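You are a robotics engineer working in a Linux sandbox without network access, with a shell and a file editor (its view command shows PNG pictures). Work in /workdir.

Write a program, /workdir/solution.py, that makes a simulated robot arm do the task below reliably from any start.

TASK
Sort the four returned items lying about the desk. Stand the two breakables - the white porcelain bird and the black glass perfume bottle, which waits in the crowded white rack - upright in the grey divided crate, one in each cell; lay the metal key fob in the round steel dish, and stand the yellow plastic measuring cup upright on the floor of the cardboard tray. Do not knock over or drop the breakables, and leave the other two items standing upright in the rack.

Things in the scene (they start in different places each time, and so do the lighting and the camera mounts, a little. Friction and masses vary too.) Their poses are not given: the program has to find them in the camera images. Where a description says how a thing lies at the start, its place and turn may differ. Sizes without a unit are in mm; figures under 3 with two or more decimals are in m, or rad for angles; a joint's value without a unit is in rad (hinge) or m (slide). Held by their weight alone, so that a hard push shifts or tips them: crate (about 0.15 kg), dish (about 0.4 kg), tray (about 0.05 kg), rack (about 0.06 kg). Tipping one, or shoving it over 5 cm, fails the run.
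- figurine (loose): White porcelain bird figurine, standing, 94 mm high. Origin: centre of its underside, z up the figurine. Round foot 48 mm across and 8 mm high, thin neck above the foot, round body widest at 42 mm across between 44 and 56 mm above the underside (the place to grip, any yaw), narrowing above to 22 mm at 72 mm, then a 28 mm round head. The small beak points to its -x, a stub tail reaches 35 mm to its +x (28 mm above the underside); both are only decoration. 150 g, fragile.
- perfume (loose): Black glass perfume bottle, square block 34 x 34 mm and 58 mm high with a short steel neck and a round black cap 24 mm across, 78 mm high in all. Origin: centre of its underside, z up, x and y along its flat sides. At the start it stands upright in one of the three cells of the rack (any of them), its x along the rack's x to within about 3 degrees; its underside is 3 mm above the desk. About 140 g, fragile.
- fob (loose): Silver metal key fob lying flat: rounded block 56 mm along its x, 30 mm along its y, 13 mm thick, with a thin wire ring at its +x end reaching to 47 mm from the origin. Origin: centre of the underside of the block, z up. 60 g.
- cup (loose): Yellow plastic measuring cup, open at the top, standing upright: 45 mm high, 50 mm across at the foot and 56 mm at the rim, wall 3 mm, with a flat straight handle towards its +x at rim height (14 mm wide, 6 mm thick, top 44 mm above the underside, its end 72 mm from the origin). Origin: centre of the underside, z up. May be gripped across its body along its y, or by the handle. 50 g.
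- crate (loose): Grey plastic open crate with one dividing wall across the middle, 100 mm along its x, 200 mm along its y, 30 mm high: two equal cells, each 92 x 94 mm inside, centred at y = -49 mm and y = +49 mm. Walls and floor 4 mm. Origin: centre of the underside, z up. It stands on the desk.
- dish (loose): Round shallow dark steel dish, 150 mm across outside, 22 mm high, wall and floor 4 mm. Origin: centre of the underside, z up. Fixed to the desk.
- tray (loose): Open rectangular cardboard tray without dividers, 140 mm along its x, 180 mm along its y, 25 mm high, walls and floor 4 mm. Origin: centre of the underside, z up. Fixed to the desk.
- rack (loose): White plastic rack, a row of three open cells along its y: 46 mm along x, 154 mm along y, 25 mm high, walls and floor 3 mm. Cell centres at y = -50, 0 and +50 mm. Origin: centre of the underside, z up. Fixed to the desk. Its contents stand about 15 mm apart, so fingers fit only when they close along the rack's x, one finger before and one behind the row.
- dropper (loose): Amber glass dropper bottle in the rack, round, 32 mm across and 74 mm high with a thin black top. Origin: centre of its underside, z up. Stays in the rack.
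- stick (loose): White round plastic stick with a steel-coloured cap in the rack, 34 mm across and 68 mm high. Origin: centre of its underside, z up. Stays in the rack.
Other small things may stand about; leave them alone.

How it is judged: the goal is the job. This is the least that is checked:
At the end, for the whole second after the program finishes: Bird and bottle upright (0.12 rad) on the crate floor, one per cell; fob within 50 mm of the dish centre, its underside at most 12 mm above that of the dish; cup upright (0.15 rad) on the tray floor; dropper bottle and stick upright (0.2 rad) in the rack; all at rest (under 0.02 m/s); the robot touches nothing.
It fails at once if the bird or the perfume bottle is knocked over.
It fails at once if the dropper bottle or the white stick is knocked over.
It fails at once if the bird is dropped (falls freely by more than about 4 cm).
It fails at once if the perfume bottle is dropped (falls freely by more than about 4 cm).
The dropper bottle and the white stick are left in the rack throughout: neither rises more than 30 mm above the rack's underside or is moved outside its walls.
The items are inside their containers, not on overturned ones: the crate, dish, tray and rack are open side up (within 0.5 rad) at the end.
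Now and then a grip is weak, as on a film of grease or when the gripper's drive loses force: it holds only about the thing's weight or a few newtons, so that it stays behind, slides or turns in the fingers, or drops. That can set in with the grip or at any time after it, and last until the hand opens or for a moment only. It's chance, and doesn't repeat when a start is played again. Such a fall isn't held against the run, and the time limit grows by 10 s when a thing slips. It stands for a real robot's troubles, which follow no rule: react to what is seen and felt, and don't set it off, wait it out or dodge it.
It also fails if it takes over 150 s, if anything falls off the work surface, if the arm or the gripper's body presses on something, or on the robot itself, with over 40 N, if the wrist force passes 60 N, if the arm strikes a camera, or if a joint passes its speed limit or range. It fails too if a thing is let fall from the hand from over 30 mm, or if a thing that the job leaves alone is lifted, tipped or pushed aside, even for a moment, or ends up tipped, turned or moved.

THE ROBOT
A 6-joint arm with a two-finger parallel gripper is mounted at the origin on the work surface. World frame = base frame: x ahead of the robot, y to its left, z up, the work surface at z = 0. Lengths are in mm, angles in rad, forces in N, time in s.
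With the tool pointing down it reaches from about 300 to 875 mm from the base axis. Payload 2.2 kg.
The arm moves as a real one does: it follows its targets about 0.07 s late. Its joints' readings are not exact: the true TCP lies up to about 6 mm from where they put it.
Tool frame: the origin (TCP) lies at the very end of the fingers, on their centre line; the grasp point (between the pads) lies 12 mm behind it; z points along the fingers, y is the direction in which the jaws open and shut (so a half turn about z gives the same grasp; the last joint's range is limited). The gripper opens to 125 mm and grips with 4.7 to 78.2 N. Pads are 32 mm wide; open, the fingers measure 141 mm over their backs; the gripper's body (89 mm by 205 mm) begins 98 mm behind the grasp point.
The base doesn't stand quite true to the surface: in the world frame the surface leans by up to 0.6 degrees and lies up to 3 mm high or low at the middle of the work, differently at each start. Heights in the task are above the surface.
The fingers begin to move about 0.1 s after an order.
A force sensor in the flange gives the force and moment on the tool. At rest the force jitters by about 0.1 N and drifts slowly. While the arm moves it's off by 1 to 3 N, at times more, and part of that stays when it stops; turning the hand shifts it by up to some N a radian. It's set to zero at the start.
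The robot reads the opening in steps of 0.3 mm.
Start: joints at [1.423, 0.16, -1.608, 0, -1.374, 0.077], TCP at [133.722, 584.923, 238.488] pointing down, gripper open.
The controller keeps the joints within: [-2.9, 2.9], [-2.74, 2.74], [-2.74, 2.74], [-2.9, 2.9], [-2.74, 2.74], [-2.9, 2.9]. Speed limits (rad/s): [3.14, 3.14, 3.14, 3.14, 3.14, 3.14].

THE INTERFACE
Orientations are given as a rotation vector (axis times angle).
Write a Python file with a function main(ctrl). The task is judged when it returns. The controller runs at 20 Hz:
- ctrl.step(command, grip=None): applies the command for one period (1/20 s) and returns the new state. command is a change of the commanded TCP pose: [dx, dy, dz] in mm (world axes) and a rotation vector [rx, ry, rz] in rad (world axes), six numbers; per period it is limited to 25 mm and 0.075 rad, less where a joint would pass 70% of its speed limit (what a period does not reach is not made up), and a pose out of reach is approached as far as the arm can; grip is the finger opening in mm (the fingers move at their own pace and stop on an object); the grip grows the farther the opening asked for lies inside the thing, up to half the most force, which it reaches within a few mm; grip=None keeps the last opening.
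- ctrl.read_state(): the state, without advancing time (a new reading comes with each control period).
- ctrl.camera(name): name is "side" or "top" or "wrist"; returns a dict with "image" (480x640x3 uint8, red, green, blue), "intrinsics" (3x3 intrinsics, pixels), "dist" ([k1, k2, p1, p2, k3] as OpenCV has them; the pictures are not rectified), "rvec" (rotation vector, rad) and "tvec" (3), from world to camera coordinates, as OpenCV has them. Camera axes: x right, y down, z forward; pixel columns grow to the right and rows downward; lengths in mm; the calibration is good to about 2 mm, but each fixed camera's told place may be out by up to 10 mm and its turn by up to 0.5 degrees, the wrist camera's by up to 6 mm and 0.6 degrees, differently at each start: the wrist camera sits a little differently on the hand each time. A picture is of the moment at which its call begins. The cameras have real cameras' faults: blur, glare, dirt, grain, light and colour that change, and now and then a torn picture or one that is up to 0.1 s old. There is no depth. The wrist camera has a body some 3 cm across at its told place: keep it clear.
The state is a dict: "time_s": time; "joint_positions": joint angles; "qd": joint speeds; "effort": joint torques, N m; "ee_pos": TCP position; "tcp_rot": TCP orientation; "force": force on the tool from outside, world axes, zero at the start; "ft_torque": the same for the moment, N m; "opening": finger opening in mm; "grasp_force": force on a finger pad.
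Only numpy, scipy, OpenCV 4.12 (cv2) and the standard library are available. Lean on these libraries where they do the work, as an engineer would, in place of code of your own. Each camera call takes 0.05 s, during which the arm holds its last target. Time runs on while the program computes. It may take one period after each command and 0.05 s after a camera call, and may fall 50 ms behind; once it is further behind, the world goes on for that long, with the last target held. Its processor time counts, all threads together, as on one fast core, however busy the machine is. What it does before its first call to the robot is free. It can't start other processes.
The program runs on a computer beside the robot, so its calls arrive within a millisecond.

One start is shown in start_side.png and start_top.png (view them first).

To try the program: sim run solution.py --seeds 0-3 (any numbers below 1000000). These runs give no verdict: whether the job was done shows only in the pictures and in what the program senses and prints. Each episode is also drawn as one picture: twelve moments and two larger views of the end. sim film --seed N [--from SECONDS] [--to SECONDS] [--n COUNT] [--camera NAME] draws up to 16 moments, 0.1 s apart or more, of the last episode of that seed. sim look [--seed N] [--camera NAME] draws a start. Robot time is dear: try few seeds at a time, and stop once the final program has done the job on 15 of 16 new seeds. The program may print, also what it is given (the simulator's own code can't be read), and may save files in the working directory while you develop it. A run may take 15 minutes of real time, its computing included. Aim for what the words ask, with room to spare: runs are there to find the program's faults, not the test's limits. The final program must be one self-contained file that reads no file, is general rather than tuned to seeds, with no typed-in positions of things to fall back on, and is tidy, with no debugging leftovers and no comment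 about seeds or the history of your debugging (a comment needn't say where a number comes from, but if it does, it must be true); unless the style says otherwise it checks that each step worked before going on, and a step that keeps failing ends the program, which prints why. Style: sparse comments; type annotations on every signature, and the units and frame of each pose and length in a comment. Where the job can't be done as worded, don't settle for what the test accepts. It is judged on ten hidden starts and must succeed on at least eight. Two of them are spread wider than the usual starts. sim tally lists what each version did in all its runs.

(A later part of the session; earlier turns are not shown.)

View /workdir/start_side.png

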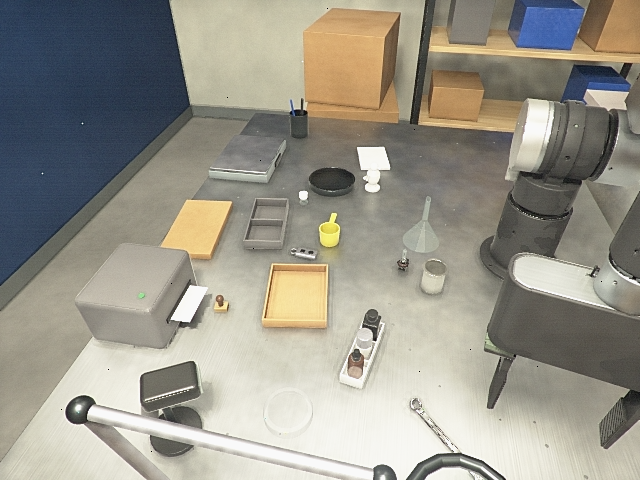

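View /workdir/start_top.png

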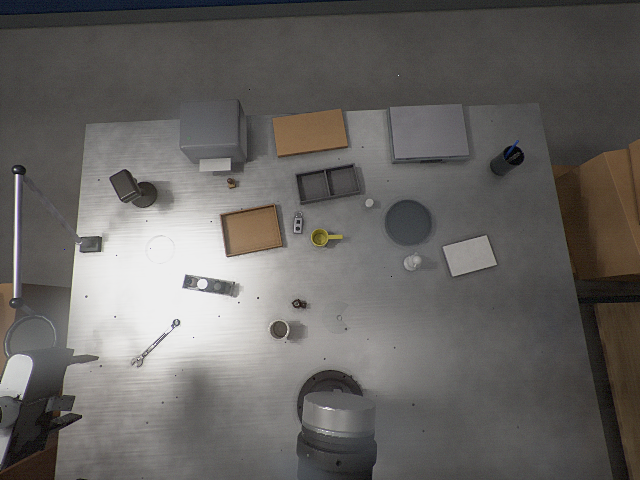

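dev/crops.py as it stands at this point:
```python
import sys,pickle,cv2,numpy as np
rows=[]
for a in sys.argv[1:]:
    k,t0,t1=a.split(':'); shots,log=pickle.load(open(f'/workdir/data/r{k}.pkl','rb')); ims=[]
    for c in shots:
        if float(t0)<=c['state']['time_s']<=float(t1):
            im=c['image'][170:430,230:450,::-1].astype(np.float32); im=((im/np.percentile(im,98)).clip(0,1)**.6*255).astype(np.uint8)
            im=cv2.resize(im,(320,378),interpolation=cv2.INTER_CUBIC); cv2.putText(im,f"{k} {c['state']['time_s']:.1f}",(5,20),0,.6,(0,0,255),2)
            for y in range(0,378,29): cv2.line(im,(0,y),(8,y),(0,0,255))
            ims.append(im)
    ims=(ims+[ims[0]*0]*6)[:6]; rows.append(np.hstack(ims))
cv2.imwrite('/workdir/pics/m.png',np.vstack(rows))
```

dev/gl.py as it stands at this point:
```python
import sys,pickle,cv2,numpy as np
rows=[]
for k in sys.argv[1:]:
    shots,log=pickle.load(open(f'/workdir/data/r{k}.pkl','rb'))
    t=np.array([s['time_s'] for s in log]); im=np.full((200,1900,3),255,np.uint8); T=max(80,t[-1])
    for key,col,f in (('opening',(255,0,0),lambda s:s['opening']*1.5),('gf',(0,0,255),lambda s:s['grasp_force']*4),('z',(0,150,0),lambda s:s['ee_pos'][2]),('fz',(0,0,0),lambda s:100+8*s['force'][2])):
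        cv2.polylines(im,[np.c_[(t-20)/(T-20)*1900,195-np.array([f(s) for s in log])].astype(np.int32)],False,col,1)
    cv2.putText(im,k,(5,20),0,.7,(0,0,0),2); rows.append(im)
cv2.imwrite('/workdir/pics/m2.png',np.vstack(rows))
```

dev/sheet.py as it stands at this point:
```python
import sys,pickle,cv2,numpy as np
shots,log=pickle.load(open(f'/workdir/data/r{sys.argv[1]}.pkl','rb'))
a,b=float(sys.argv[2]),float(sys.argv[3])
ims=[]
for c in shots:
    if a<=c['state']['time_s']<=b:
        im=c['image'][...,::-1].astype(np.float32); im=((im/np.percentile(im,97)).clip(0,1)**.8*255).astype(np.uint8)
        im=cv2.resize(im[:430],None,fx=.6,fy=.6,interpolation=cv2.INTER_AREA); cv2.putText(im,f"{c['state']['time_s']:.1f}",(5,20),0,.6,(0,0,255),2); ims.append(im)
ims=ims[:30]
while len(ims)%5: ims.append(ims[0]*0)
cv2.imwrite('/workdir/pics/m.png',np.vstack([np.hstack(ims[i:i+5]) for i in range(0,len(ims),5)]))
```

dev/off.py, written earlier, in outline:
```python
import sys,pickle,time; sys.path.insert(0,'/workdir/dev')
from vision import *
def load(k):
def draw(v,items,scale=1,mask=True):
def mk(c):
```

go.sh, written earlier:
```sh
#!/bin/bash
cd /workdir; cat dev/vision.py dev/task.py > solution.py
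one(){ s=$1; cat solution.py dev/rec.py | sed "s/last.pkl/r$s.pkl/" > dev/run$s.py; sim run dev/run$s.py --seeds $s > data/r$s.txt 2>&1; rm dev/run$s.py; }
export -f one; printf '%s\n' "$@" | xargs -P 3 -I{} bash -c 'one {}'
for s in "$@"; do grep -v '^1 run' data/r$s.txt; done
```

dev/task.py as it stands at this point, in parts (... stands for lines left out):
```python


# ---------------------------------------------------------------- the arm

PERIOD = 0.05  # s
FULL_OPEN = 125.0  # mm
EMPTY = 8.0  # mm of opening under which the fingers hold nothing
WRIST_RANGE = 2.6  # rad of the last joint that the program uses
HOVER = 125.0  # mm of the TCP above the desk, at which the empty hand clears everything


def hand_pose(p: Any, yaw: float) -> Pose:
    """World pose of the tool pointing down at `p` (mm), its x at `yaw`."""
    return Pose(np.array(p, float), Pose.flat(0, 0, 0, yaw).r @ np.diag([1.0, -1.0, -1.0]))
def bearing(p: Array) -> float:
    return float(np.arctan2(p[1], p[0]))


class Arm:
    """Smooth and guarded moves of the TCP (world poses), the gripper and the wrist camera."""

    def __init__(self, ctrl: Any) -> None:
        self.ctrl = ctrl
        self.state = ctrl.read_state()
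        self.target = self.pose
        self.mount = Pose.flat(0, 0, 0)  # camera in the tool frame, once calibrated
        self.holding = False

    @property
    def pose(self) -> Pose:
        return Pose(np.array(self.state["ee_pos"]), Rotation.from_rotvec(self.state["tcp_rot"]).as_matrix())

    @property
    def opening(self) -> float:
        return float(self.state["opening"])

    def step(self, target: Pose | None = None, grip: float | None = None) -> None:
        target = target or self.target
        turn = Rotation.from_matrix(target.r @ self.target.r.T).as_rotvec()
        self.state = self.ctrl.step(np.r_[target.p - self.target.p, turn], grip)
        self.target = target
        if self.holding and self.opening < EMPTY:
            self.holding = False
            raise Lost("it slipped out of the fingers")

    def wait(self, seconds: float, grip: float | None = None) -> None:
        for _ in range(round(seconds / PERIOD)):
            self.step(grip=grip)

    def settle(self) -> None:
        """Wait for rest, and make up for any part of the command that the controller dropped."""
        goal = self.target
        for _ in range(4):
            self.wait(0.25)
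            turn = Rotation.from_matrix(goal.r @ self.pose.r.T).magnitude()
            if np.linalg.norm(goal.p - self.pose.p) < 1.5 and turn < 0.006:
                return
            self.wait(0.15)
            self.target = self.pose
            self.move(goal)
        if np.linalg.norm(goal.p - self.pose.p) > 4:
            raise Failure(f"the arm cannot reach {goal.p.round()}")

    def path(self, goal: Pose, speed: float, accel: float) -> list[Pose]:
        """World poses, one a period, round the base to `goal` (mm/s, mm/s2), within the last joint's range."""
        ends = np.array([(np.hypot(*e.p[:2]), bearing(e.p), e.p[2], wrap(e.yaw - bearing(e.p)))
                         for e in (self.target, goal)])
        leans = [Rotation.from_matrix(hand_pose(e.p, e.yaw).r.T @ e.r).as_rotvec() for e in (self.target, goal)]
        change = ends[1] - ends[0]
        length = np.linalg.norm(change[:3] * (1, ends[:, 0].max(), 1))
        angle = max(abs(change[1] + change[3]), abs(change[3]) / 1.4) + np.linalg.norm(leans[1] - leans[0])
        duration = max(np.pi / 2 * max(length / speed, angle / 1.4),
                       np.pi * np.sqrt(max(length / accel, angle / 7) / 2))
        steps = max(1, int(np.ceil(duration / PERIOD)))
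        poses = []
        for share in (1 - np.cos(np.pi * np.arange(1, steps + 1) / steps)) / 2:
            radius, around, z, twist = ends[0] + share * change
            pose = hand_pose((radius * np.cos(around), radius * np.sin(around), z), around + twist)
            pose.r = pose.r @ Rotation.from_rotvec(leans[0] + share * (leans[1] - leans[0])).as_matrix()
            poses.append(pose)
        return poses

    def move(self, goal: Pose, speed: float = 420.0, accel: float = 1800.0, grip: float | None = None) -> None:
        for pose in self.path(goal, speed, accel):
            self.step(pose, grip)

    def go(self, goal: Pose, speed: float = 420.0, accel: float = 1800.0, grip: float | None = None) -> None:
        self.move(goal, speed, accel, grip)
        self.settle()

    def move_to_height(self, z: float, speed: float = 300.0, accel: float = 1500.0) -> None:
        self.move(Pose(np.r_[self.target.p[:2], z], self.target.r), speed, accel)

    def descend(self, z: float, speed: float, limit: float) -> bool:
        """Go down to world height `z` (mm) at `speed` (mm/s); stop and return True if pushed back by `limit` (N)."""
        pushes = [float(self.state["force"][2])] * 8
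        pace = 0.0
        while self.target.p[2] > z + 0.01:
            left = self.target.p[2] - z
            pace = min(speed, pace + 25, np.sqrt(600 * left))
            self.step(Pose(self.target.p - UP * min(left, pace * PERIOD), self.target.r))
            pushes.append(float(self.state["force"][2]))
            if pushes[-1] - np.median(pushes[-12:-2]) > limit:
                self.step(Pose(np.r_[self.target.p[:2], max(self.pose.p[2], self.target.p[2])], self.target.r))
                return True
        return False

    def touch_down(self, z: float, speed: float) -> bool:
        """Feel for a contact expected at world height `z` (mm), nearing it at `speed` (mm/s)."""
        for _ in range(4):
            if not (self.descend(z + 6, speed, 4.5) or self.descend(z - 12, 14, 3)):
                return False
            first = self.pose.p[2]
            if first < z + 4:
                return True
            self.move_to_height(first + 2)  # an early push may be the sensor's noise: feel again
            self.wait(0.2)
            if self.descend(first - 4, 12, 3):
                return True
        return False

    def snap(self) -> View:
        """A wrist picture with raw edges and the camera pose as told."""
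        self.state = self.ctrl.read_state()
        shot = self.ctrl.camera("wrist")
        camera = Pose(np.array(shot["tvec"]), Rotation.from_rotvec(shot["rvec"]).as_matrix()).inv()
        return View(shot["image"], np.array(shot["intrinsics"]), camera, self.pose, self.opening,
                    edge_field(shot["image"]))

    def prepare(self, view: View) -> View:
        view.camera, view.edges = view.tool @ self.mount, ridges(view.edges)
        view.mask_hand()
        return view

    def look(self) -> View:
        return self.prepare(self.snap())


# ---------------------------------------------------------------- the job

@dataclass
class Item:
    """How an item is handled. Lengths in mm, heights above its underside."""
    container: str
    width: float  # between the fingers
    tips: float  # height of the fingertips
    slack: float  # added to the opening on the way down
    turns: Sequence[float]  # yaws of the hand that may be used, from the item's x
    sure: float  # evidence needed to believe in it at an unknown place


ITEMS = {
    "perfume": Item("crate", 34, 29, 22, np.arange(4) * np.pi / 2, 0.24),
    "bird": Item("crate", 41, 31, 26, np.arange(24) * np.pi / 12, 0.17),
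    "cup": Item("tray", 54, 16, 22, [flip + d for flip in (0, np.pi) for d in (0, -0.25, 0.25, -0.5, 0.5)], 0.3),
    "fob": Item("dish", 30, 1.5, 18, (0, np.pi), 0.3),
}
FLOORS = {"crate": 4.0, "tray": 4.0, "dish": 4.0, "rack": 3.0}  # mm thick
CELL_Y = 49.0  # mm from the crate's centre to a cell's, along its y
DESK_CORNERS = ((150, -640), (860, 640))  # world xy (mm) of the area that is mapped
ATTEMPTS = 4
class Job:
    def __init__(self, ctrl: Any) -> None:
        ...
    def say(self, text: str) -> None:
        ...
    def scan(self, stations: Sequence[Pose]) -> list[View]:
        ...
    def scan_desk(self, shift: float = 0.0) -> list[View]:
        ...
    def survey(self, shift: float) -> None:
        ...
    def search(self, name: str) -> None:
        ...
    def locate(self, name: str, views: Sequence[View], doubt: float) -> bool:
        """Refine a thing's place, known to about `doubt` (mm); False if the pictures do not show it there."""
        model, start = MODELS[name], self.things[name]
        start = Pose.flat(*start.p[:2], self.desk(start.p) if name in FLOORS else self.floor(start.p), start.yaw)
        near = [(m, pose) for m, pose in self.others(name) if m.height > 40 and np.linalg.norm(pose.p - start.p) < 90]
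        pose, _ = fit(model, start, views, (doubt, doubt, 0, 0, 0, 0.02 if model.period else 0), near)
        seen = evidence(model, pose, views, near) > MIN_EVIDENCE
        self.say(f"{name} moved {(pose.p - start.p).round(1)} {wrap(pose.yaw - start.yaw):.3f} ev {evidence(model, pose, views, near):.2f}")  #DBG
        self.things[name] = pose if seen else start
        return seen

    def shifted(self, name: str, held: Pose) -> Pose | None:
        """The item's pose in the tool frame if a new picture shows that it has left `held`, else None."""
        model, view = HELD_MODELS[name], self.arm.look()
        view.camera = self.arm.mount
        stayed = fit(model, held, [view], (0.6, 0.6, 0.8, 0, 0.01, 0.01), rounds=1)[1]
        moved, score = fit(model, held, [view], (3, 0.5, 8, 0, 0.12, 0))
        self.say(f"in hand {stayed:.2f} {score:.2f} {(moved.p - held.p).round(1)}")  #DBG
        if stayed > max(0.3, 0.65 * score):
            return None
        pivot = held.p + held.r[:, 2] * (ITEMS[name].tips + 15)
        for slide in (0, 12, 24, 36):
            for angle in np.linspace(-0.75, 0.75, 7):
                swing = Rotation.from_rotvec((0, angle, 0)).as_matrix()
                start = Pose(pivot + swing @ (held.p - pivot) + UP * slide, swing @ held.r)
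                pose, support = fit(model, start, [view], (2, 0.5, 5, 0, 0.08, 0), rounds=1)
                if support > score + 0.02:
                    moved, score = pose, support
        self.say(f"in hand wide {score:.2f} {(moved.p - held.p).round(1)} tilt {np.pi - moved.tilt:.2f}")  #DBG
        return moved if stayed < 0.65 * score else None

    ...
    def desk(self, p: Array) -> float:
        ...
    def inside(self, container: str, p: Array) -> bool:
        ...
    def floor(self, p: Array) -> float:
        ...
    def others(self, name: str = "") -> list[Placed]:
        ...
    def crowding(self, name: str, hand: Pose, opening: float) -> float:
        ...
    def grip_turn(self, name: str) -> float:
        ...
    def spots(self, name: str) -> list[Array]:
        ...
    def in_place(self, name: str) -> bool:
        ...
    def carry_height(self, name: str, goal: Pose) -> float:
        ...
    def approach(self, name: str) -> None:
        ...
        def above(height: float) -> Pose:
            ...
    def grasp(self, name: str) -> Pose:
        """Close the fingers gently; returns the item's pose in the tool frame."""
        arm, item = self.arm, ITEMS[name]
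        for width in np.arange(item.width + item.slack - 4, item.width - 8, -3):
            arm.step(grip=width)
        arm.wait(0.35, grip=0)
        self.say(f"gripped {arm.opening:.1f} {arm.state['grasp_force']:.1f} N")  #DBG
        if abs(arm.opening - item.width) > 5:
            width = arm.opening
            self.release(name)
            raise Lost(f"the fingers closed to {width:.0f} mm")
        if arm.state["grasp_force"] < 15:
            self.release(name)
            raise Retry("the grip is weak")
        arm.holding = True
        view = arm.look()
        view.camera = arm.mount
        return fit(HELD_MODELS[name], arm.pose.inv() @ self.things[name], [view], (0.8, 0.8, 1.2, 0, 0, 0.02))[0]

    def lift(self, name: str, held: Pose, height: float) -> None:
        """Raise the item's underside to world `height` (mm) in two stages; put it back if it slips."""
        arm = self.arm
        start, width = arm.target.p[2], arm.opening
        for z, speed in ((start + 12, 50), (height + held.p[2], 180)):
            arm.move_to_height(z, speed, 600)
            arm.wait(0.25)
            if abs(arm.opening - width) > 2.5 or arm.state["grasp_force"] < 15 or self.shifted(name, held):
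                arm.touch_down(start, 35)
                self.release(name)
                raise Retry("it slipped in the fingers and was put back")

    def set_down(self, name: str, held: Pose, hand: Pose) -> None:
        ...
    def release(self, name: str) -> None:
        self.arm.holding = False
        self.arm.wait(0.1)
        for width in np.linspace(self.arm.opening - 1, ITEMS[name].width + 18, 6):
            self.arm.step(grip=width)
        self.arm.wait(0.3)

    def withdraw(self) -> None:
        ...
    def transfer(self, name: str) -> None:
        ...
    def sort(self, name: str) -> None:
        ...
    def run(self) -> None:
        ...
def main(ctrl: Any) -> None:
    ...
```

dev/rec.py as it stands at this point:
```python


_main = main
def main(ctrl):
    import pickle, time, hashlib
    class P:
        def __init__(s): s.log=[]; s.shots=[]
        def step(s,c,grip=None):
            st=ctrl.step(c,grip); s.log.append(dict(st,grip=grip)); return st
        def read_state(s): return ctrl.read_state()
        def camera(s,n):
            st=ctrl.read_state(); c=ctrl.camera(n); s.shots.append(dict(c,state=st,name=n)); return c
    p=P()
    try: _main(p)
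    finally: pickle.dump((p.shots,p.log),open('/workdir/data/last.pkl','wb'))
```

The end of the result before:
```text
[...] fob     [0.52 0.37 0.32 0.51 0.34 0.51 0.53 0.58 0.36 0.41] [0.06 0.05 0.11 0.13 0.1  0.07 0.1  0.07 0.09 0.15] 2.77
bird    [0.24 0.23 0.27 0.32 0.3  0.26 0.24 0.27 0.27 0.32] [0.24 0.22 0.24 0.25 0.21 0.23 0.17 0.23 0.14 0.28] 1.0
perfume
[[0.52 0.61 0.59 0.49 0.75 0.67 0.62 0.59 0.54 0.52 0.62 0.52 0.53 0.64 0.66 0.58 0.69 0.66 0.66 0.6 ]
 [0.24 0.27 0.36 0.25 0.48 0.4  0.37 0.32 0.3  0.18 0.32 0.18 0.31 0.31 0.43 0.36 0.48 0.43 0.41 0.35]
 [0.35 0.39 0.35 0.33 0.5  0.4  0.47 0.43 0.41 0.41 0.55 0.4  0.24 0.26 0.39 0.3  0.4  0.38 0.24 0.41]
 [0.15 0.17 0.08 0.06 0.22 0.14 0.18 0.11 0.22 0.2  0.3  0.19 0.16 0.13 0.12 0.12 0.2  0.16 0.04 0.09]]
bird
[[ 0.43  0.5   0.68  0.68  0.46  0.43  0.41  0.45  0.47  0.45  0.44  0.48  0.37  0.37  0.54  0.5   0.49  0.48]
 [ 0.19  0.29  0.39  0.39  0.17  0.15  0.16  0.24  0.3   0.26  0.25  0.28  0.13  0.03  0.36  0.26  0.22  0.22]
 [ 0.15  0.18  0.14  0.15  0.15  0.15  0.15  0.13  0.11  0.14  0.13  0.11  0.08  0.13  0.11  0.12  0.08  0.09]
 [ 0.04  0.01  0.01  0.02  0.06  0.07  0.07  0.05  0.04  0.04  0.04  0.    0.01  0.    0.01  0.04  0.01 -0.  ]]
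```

```bash
cd /workdir/dev; rm vision_x.py offx.py; python3 - <<'E'
t=open('task.py').read()
def rep(a,b):
    global t
    assert a in t,a
    t=t.replace(a,b)
rep('''        pose, _ = fit(model, start, views, (doubt, doubt, 0, 0, 0, 0.02 if model.period else 0), near)
        seen = evidence(model, pose, views, near) > MIN_EVIDENCE
''','''        pose, support = fit(model, start, views, (doubt, doubt, 0, 0, 0, 0.02 if model.period else 0), near)
        seen = (support + evidence(model, pose, views, near)) / 2 > (0.22 if name == "bird" else 0.3)
''')
rep('''ev {evidence(model, pose, views, near):.2f}")''','''ev {(support + evidence(model, pose, views, near)) / 2:.2f}")''')
rep('''        if self.holding and self.opening''','''        self.faltered |= self.holding and self.state["grasp_force"] < FIRM
        if self.holding and self.opening''')
rep('''        self.holding = False

    @''','''        self.holding = False
        self.faltered = False  # whether the present grip has been weak at any time

    @''')
rep("WRIST_RANGE =","FIRM = 22.0  # N on a pad, under which a grip counts as weak\nWRIST_RANGE =")
t=t.replace('["grasp_force"] < 15','["grasp_force"] < FIRM')
rep("        arm.holding = True\n","        arm.holding, arm.faltered = True, False\n")
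rep("        if stayed > max(0.3, 0.65 * score):","        share = 0.85 if self.arm.faltered else 0.65\n        if stayed > max(0.3, share * score):")
rep("if stayed < 0.65 * score","if stayed < share * score")
rep('"dish", 30, 1.5,','"dish", 30, 2.5,')
rep('''        self.arm.holding = False
        self.arm.wait(0.1)''','''        self.arm.holding = False
        self.arm.move_to_height(self.arm.target.p[2] + 0.5)
        self.arm.wait(0.1)''')
open('task.py','w').write(t)
r=open('rec.py').read()
r=r.replace("s.shots=[]","s.shots=[]; s.n=0; s.t0=None; s.off=0; s.w=0; s.g=None; s.plan=dict(FAULTS)")
r=r.replace("            st=ctrl.step(c,grip);","""            if grip is not None:
                if grip==0 and s.g!=0: s.n+=1; s.t0=s.log[-1]['time_s']
                s.g=grip
            if s.g==0 and s.n in s.plan and s.log[-1]['time_s']-s.t0>s.plan[s.n][0]:
                s.off=s.plan.pop(s.n)[1]; s.w=s.log[-1]['opening']; print('INJECT',s.log[-1]['time_s'],s.log[-1]['ee_pos'].round())
            if s.off>0: s.off-=1; grip=s.w+1.5
            else: grip=s.g
            st=ctrl.step(c,grip);""").replace("_main = main","FAULTS={}\n_main = main")
open('rec.py','w').write(r)
g=open('go.sh').read().replace('sed "s/last.pkl/r$s.pkl/"','sed "s/last.pkl/r$s.pkl/; s/^FAULTS={}/FAULTS={$F}/"')
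open('go.sh','w').write(g)
E
(F="1:(3.3,6)" ./go.sh 13 > o1 &  F="2:(3.0,6)" ./go.sh 14 > o2 & F="3:(3.0,6),5:(3.0,6)" ./go.sh 15 > o3; wait); cat o1 o2 o3 | grep -v -e evidence -e 'in hand'
```

```text
seed 13: ran (91.2 s, 7.8 s of it while the program computed)
  peaks (forces smoothed over 0.04 s; joint_speed as a share of its limit): {'wrist_N': 9.18, 'joint_speed': 0.61}
  printed:
      22.2 s  perfume moved [-1.1  2.3  0. ] 0.002 ev 0.34
      23.0 s  perfume moved [-0.2  0.8  0. ] 0.006 ev 0.31
      25.4 s  gripped 33.9 39.0 N
    INJECT 28.3 [467.  91. 163.]
      28.9 s  perfume: it slipped out of the fingers
      33.7 s  search [469.  20.  -0.] 0.73
      33.7 s  crate moved [ 2.8  1.8 -0. ] 0.001 ev 0.46
      33.7 s  tray moved [7.3 2.9 0. ] 0.023 ev 0.72
      33.7 s  dish moved [-3. -0. -0.] 0.000 ev 0.55
      33.7 s  rack moved [-3.4 -0.5  0. ] -0.079 ev 0.69
      35.1 s  perfume moved [ 0.   0.4 -0. ] -0.007 ev 0.53
      36.4 s  perfume moved [0.2 0.4 0. ] -0.007 ev 0.47
      38.8 s  gripped 33.9 38.9 N
      46.8 s  floor felt True at -0.7
      48.4 s  perfume moved [1.4 1.9 0. ] 0.001 ev 0.49
      48.4 s  the perfume is in the crate
      50.0 s  bird moved [-0.5  1.6  0. ] 0.000 ev 0.56
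      51.2 s  bird moved [ 0.1  0.  -0. ] 0.000 ev 0.55
      53.8 s  gripped 41.0 39.1 N
      59.9 s  floor felt True at 1.0
      61.5 s  bird moved [-2.2  0.1 -0. ] 0.000 ev 0.62
      61.5 s  the bird is in the crate
      63.5 s  cup moved [-0.3  1.5  0. ] 0.014 ev 0.78
      64.4 s  cup moved [ 0.2 -0.1  0. ] 0.000 ev 0.73
      66.5 s  gripped 54.5 39.0 N
      74.6 s  floor felt True at -2.0
      76.2 s  cup moved [-0.2 -0.4  0. ] -0.001 ev 0.76
      76.2 s  the cup is in the tray
      78.4 s  fob moved [-0.2  0.4  0. ] 0.017 ev 0.85
      79.4 s  fob moved [ 0.2 -0.4  0. ] 0.001 ev 0.62
      82.0 s  gripped 29.8 39.1 N
      88.2 s  floor felt True at 1.2
      89.8 s  fob moved [-0.7 -0.7  0. ] -0.008 ev 0.81
      89.8 s  the fob is in the dish
    All four items are sorted.
seed 13 drawn, picture: /workdir/pics/film_23_13.png
seed 14: ran (64.73 s, 7.88 s of it while the program computed)
  peaks (forces smoothed over 0.04 s; joint_speed as a share of its limit): {'wrist_N': 5.15, 'joint_speed': 0.46}
  printed:
      23.9 s  perfume moved [ 1.1 -3.3  0. ] -0.010 ev 0.55
      25.2 s  perfume moved [-0.4  0.  -0. ] -0.002 ev 0.50
      27.6 s  gripped 33.9 39.1 N
      36.4 s  floor felt True at -2.6
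      38.0 s  perfume moved [-0.2  2.2  0. ] -0.000 ev 0.50
      38.0 s  the perfume is in the crate
      39.0 s  bird moved [ 0.6 -1.1 -0. ] 0.000 ev 0.34
      39.7 s  bird moved [ 0.3  0.1 -0. ] 0.000 ev 0.38
      42.2 s  gripped 41.0 39.1 N
    INJECT 44.95 [532. 196. 118.]
      45.4 s  the bird has shifted in the fingers
      45.5 s  bird: it slipped out of the fingers
      49.8 s  search [583. 124.   1.] 0.09
      62.8 s  search [ 446. -260.    2.] 0.15
    Stopped: the bird is nowhere to be seen the right way up
seed 14 drawn, picture: /workdir/pics/film_25_14.png
seed 15: ran (62.55 s, 7.85 s of it while the program computed)
  peaks (forces smoothed over 0.04 s; joint_speed as a share of its limit): {'wrist_N': 5.86, 'joint_speed': 0.48}
  printed:
      23.8 s  perfume moved [ 3.3 -2.4  0. ] -0.008 ev 0.41
      24.6 s  perfume moved [0.6 0.7 0. ] -0.008 ev 0.29
      26.9 s  gripped 33.9 39.1 N
      33.2 s  perfume: it slipped in the fingers and was put back
      34.5 s  perfume moved [-0.1 -0.4  0. ] -0.013 ev 0.39
      35.3 s  perfume moved [ 0.5  0.6 -0. ] -0.009 ev 0.36
      37.6 s  gripped 33.9 5.6 N
      38.4 s  perfume: the grip is weak
      39.6 s  perfume moved [ 0.  -0.5  0. ] -0.000 ev 0.40
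      40.4 s  perfume moved [ 0.4  0.5 -0. ] -0.010 ev 0.29
      42.7 s  gripped 33.9 39.1 N
    INJECT 45.4417 [541.  -1. 120.]
      46.0 s  perfume: it slipped out of the fingers
      51.7 s  search [536. -27.   5.] 0.28
      51.7 s  crate moved [ 1.1 -0.2  0. ] -0.001 ev 0.61
      51.7 s  tray moved [0.9 1.3 0. ] 0.003 ev 0.44
      51.7 s  dish moved [0.6 0.  0. ] 0.000 ev 0.43
      51.7 s  rack moved [ 1.1 -0.8  0. ] -0.003 ev 0.50
      54.5 s  perfume moved [ 3.6  0.5 -0. ] -0.005 ev 0.31
      55.7 s  perfume moved [ 0.2  2.3 -0. ] 0.001 ev 0.32
      58.0 s  gripped 33.9 39.0 N
      60.4 s  perfume: it slipped in the fingers and was put back
    Stopped: the perfume is not in the crate after 4 attempts
seed 15 drawn, picture: /workdir/pics/film_24_15.png
```

```bash
cd /workdir/dev; grep -A30 '26.9 s' o3; python3 crops.py 15:26:36 15:37:46.5 15:54:62; python3 gl.py 13 14 15; cp ../pics/m.png ../pics/m3.png; python3 sheet.py 14 44 51
```

View /workdir/pics/m3.png

View /workdir/pics/m2.png

View /workdir/pics/m.png

View /workdir/pics/film_24_15.png

```text
      26.9 s  gripped 33.9 39.1 N
      27.6 s  in hand 0.52 0.62 [6.5 0.3 8.4]
      28.8 s  in hand 0.61 0.95 [-3.2  0.7 13.8]
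      28.8 s  in hand wide 0.95 [-3.2  0.7 13.8] tilt 0.03
      33.2 s  perfume: it slipped in the fingers and was put back
      34.5 s  perfume moved [-0.1 -0.4  0. ] -0.013 ev 0.39
      35.3 s  perfume moved [ 0.5  0.6 -0. ] -0.009 ev 0.36
      37.6 s  gripped 33.9 5.6 N
      38.4 s  perfume: the grip is weak
      39.6 s  perfume moved [ 0.  -0.5  0. ] -0.000 ev 0.40
      40.4 s  perfume moved [ 0.4  0.5 -0. ] -0.010 ev 0.29
      42.7 s  gripped 33.9 39.1 N
      43.4 s  in hand 0.51 0.70 [ 8.3  0.1 -1.4]
      44.6 s  in hand 0.57 0.90 [-3.3  0.6 14.3]
      44.6 s  in hand wide 0.90 [-3.3  0.6 14.3] tilt 0.03
    INJECT 45.4417 [541.  -1. 120.]
      46.0 s  perfume: it slipped out of the fingers
      51.7 s  search [536. -27.   5.] 0.28
      51.7 s  crate moved [ 1.1 -0.2  0. ] -0.001 ev 0.61
      51.7 s  tray moved [0.9 1.3 0. ] 0.003 ev 0.44
      51.7 s  dish moved [0.6 0.  0. ] 0.000 ev 0.43
      51.7 s  rack moved [ 1.1 -0.8  0. ] -0.003 ev 0.50
      54.5 s  perfume moved [ 3.6  0.5 -0. ] -0.005 ev 0.31
      55.7 s  perfume moved [ 0.2  2.3 -0. ] 0.001 ev 0.32
      58.0 s  gripped 33.9 39.0 N
      58.8 s  in hand 0.32 0.55 [-14.9  -0.2 -11.7]
      58.8 s  in hand wide 0.69 [-24.   -0.2  -7. ] tilt 0.47
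      60.4 s  perfume: it slipped in the fingers and was put back
    Stopped: the perfume is not in the crate after 4 attempts
seed 15 drawn, picture: /workdir/pics/film_24_15.png
```

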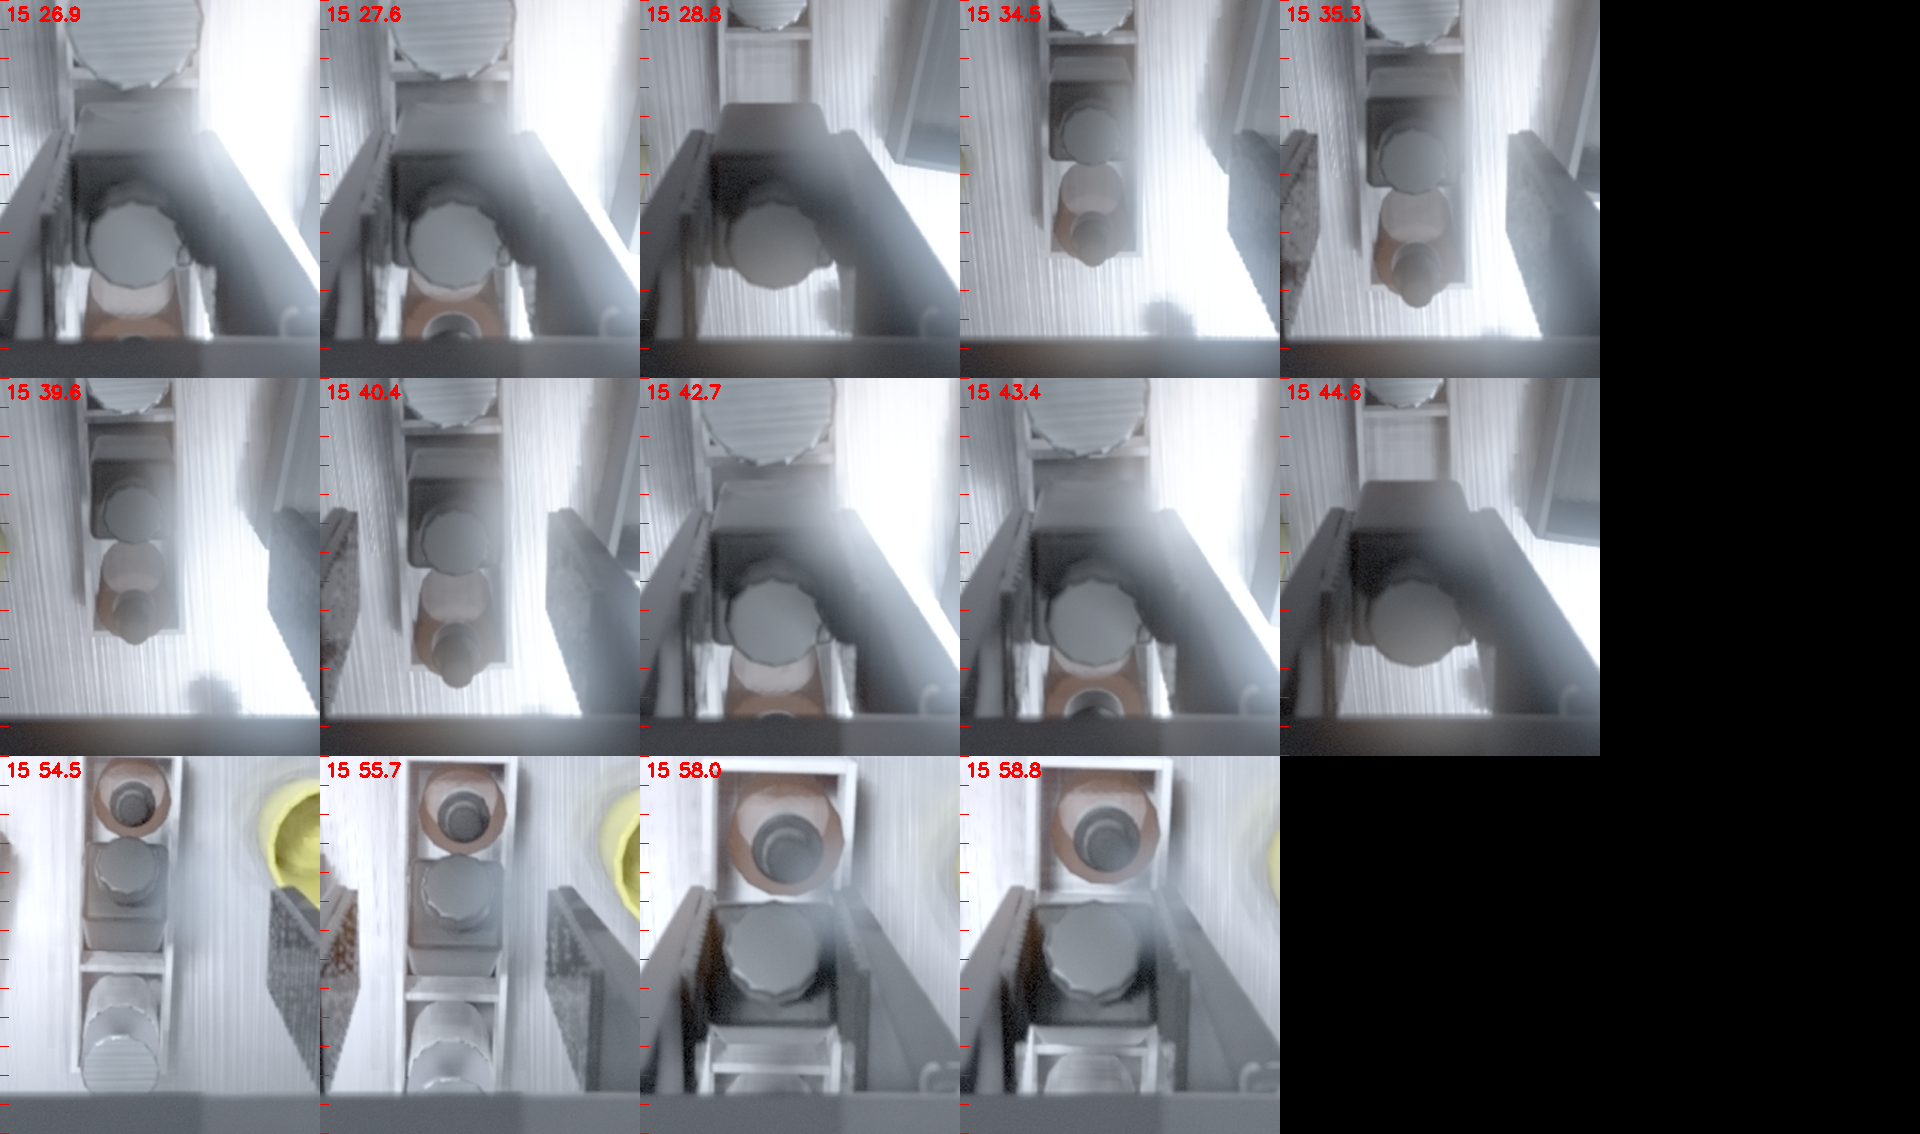

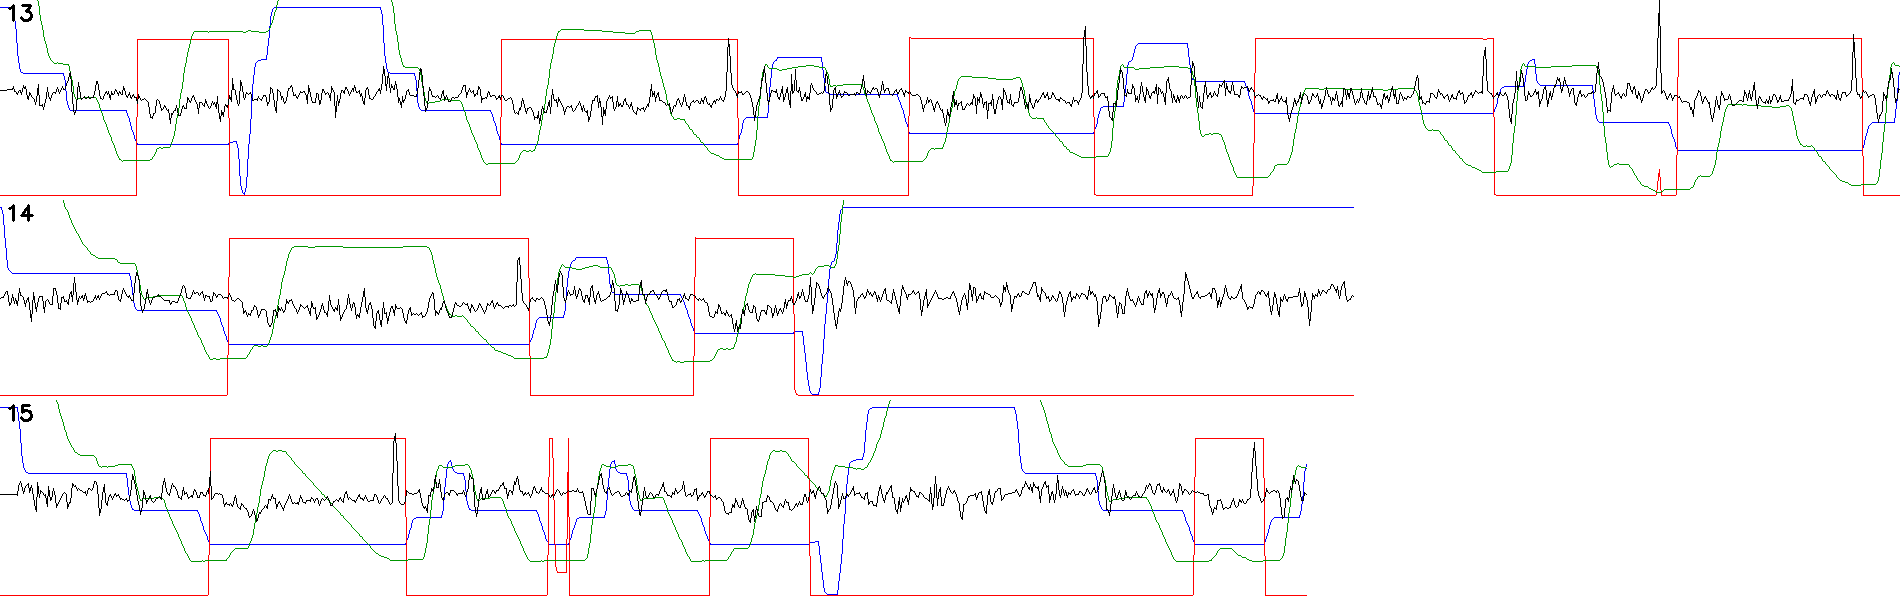

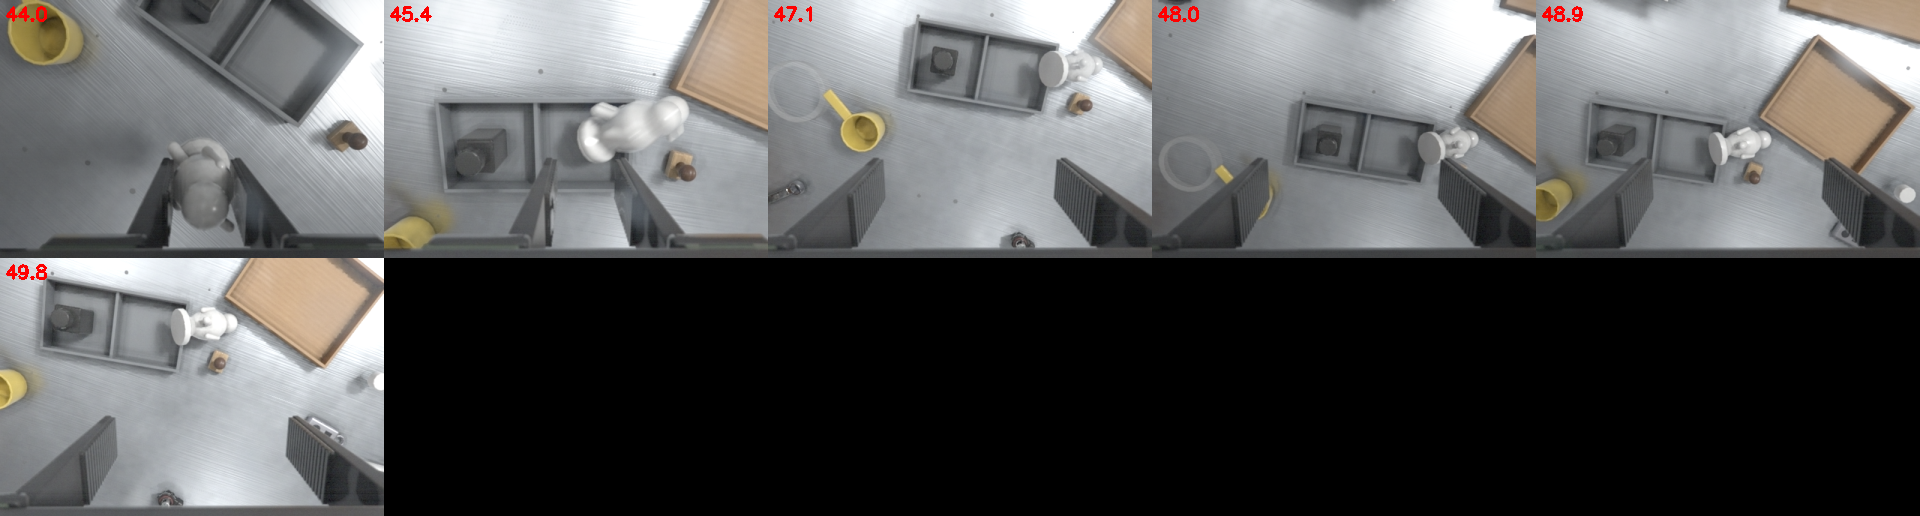

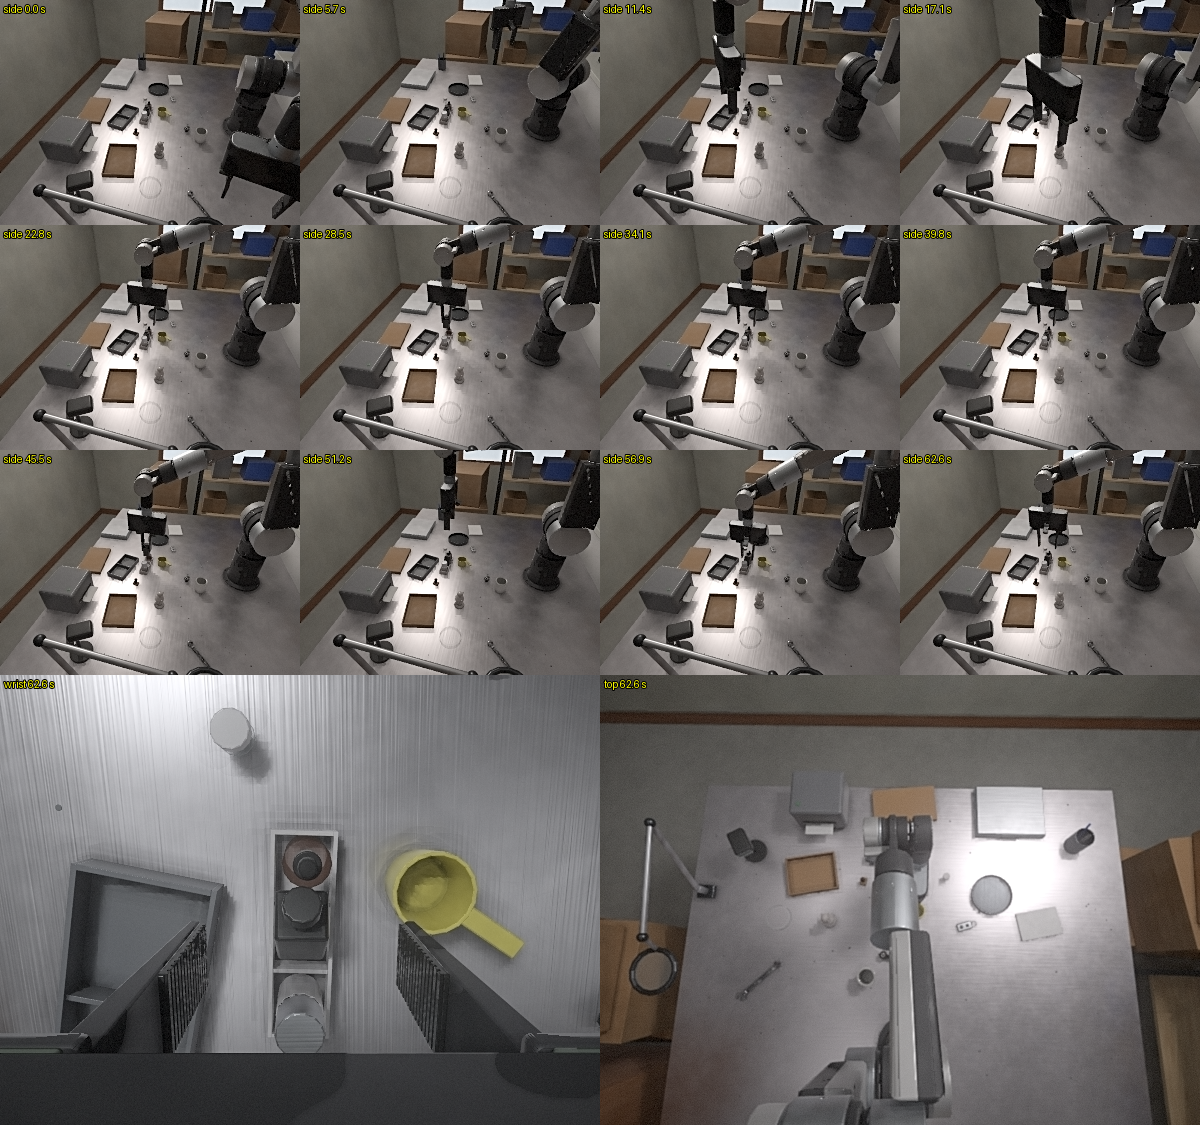

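```bash
cd /workdir/dev; cat > t9.py <<'E'
from off import *
def sim(ref,v,outline):
    mask=np.zeros((480,640),np.float32); cv2.fillConvexPoly(mask,cv2.convexHull(outline.astype(np.int32)),1)
    mask=cv2.dilate(mask,np.ones((7,7)))*ref.free*v.free
    a=ref.edges*mask[...,None]; c=[]
    for dy in range(-24,25):
        b=np.roll(v.edges,-dy,0)*mask[...,None]; c.append((a*b).sum()/np.sqrt((a*a).sum()*(b*b).sum()))
    return np.array(c)
for k in (0,1,2,3,4,5,6,10,11,12,13,14,15):
    vs,m,o=loadr(k); groups=[]; prev=False
    for v,c in zip(vs,o):
        h=c['state']['grasp_force']>20
        if h and not prev: groups.append([])
        if h: groups[-1].append(v)
        prev=h
    for g in groups:
        w=g[0].opening; n,tip=('fob',2) if w<32 else ('perfume',30) if w<37 else ('bird',32) if w<46 else ('cup',17)
        M=HELD_MODELS[n]; flip=np.diag([1.,-1,-1])
        for v in g: v.camera=m
        h=max([fit(M,Pose(np.array([0,0,tip]),flip@Pose.flat(0,0,0,y).r),g[:1],(1,1,1.5,0,0,.05)) for y in ({'cup':[0,np.pi],'fob':[0,np.pi]}.get(n,[0]))],key=lambda r:r[1])[0]
        ol=g[0].project(h.apply(M.edges(h.inv().apply(m.p))[:,:3]))
        out=[]
        for v in g[1:]:
            c=sim(g[0],v,ol); far=np.r_[c[:22],c[27:]]; out.append(f"{c[23:26].max():.2f}/{far.max():.2f}@{np.argmax(c)-24:d}")
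        print(k,n,*out)
E
python3 t9.py | sort -k2,2 -s
```

```text
0 bird 0.91/0.37@0 0.80/0.34@0 0.34/0.22@0
1 bird 0.74/0.33@0 0.66/0.33@0 0.45/0.22@0
2 bird 0.91/0.36@0 0.74/0.38@0 0.56/0.30@0
3 bird 0.94/0.50@0 0.80/0.50@0 0.52/0.32@0
4 bird 0.91/0.45@0 0.72/0.39@0 0.48/0.29@0
5 bird 0.84/0.33@0 0.72/0.35@0 0.39/0.19@0
6 bird 0.83/0.35@0 0.74/0.35@0 0.50/0.28@0
10 bird 0.91/0.39@0 0.76/0.40@0 0.50/0.28@0 0.50/0.25@0
11 bird 0.85/0.40@0 0.69/0.35@0 0.36/0.22@0 0.38/0.24@0
12 bird 0.84/0.42@0 0.76/0.44@0 0.40/0.29@0 0.42/0.30@0
13 bird 0.91/0.40@0 0.83/0.37@0 0.46/0.24@0 0.48/0.26@0
14 bird 0.90/0.44@0 0.82/0.41@0
0 cup 0.89/0.40@0 0.77/0.34@0 0.62/0.32@0
1 cup 0.65/0.31@0 0.60/0.29@0 0.50/0.27@0
2 cup 0.88/0.55@0 0.78/0.50@0 0.53/0.36@1
3 cup 0.79/0.49@0 0.73/0.49@0 0.52/0.36@0
4 cup 0.87/0.41@0 0.80/0.38@0 0.62/0.30@0
5 cup 0.71/0.26@0 0.67/0.27@0 0.45/0.22@0
6 cup 0.68/0.41@0 0.66/0.39@0 0.56/0.35@0
10 cup 0.82/0.36@0 0.79/0.34@0 0.61/0.29@0 0.56/0.30@0
11 cup 0.85/0.43@0 0.85/0.42@0 0.76/0.39@0 0.72/0.32@0
12 cup 0.70/0.38@0 0.64/0.34@0 0.53/0.35@0 0.53/0.32@0
13 cup 0.86/0.48@0 0.84/0.45@0 0.62/0.39@0 0.59/0.37@0
0 fob 0.90/0.46@0 0.88/0.46@0 0.49/0.33@0
1 fob 0.69/0.35@0 0.66/0.36@0 0.45/0.27@0
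2 fob 0.85/0.44@0 0.80/0.44@0 0.45/0.28@0
3 fob 0.88/0.46@0 0.83/0.47@0 0.46/0.33@0
4 fob 0.83/0.44@0 0.80/0.45@0 0.50/0.33@0
5 fob 0.81/0.44@0 0.78/0.46@0 0.47/0.34@0
6 fob 0.80/0.46@0 0.78/0.46@0 0.65/0.41@0
10 fob 0.85/0.47@0 0.78/0.49@0 0.40/0.26@0 0.41/0.25@0
11 fob 0.89/0.49@0 0.80/0.47@0 0.49/0.32@0 0.50/0.31@0
12 fob 0.79/0.41@0 0.75/0.42@0 0.43/0.28@0 0.45/0.29@0
13 fob 0.84/0.41@0 0.80/0.41@0 0.42/0.31@0 0.48/0.32@0
0 perfume 0.65/0.33@0 0.61/0.30@0 0.36/0.20@0
1 perfume 0.31/0.13@0 0.27/0.09@0 0.22/0.10@0
2 perfume 0.83/0.34@0 0.78/0.34@0 0.60/0.23@0
3 perfume 0.71/0.33@0 0.67/0.33@0 0.38/0.17@0
4 perfume 0.64/0.33@0 0.59/0.22@0 0.46/0.19@0
5 perfume 0.53/0.26@0 0.44/0.16@0 0.31/0.11@0
6 perfume 0.40/0.17@0 0.32/0.13@0 0.34/0.14@0
10 perfume 0.51/0.21@0 0.49/0.16@0 0.33/0.15@0 0.32/0.17@0
11 perfume 0.55/0.16@0 0.02/0.28@-8 0.03/0.23@-7 0.03/0.22@-6
12 perfume 0.09/0.34@-6
12 perfume 0.42/0.12@0 0.42/0.14@0 0.23/0.10@0 0.21/0.11@1
13 perfume 0.63/0.26@0 0.63/0.26@0
13 perfume 0.79/0.33@0 0.74/0.30@0 0.42/0.23@0 0.41/0.19@0
14 perfume 0.46/0.13@0 0.44/0.16@0 0.32/0.12@0 0.29/0.14@0
15 perfume 0.71/0.32@0 0.61/0.30@0
15 perfume 0.78/0.35@0 0.61/0.32@0
15 perfume 0.69/0.25@0
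```

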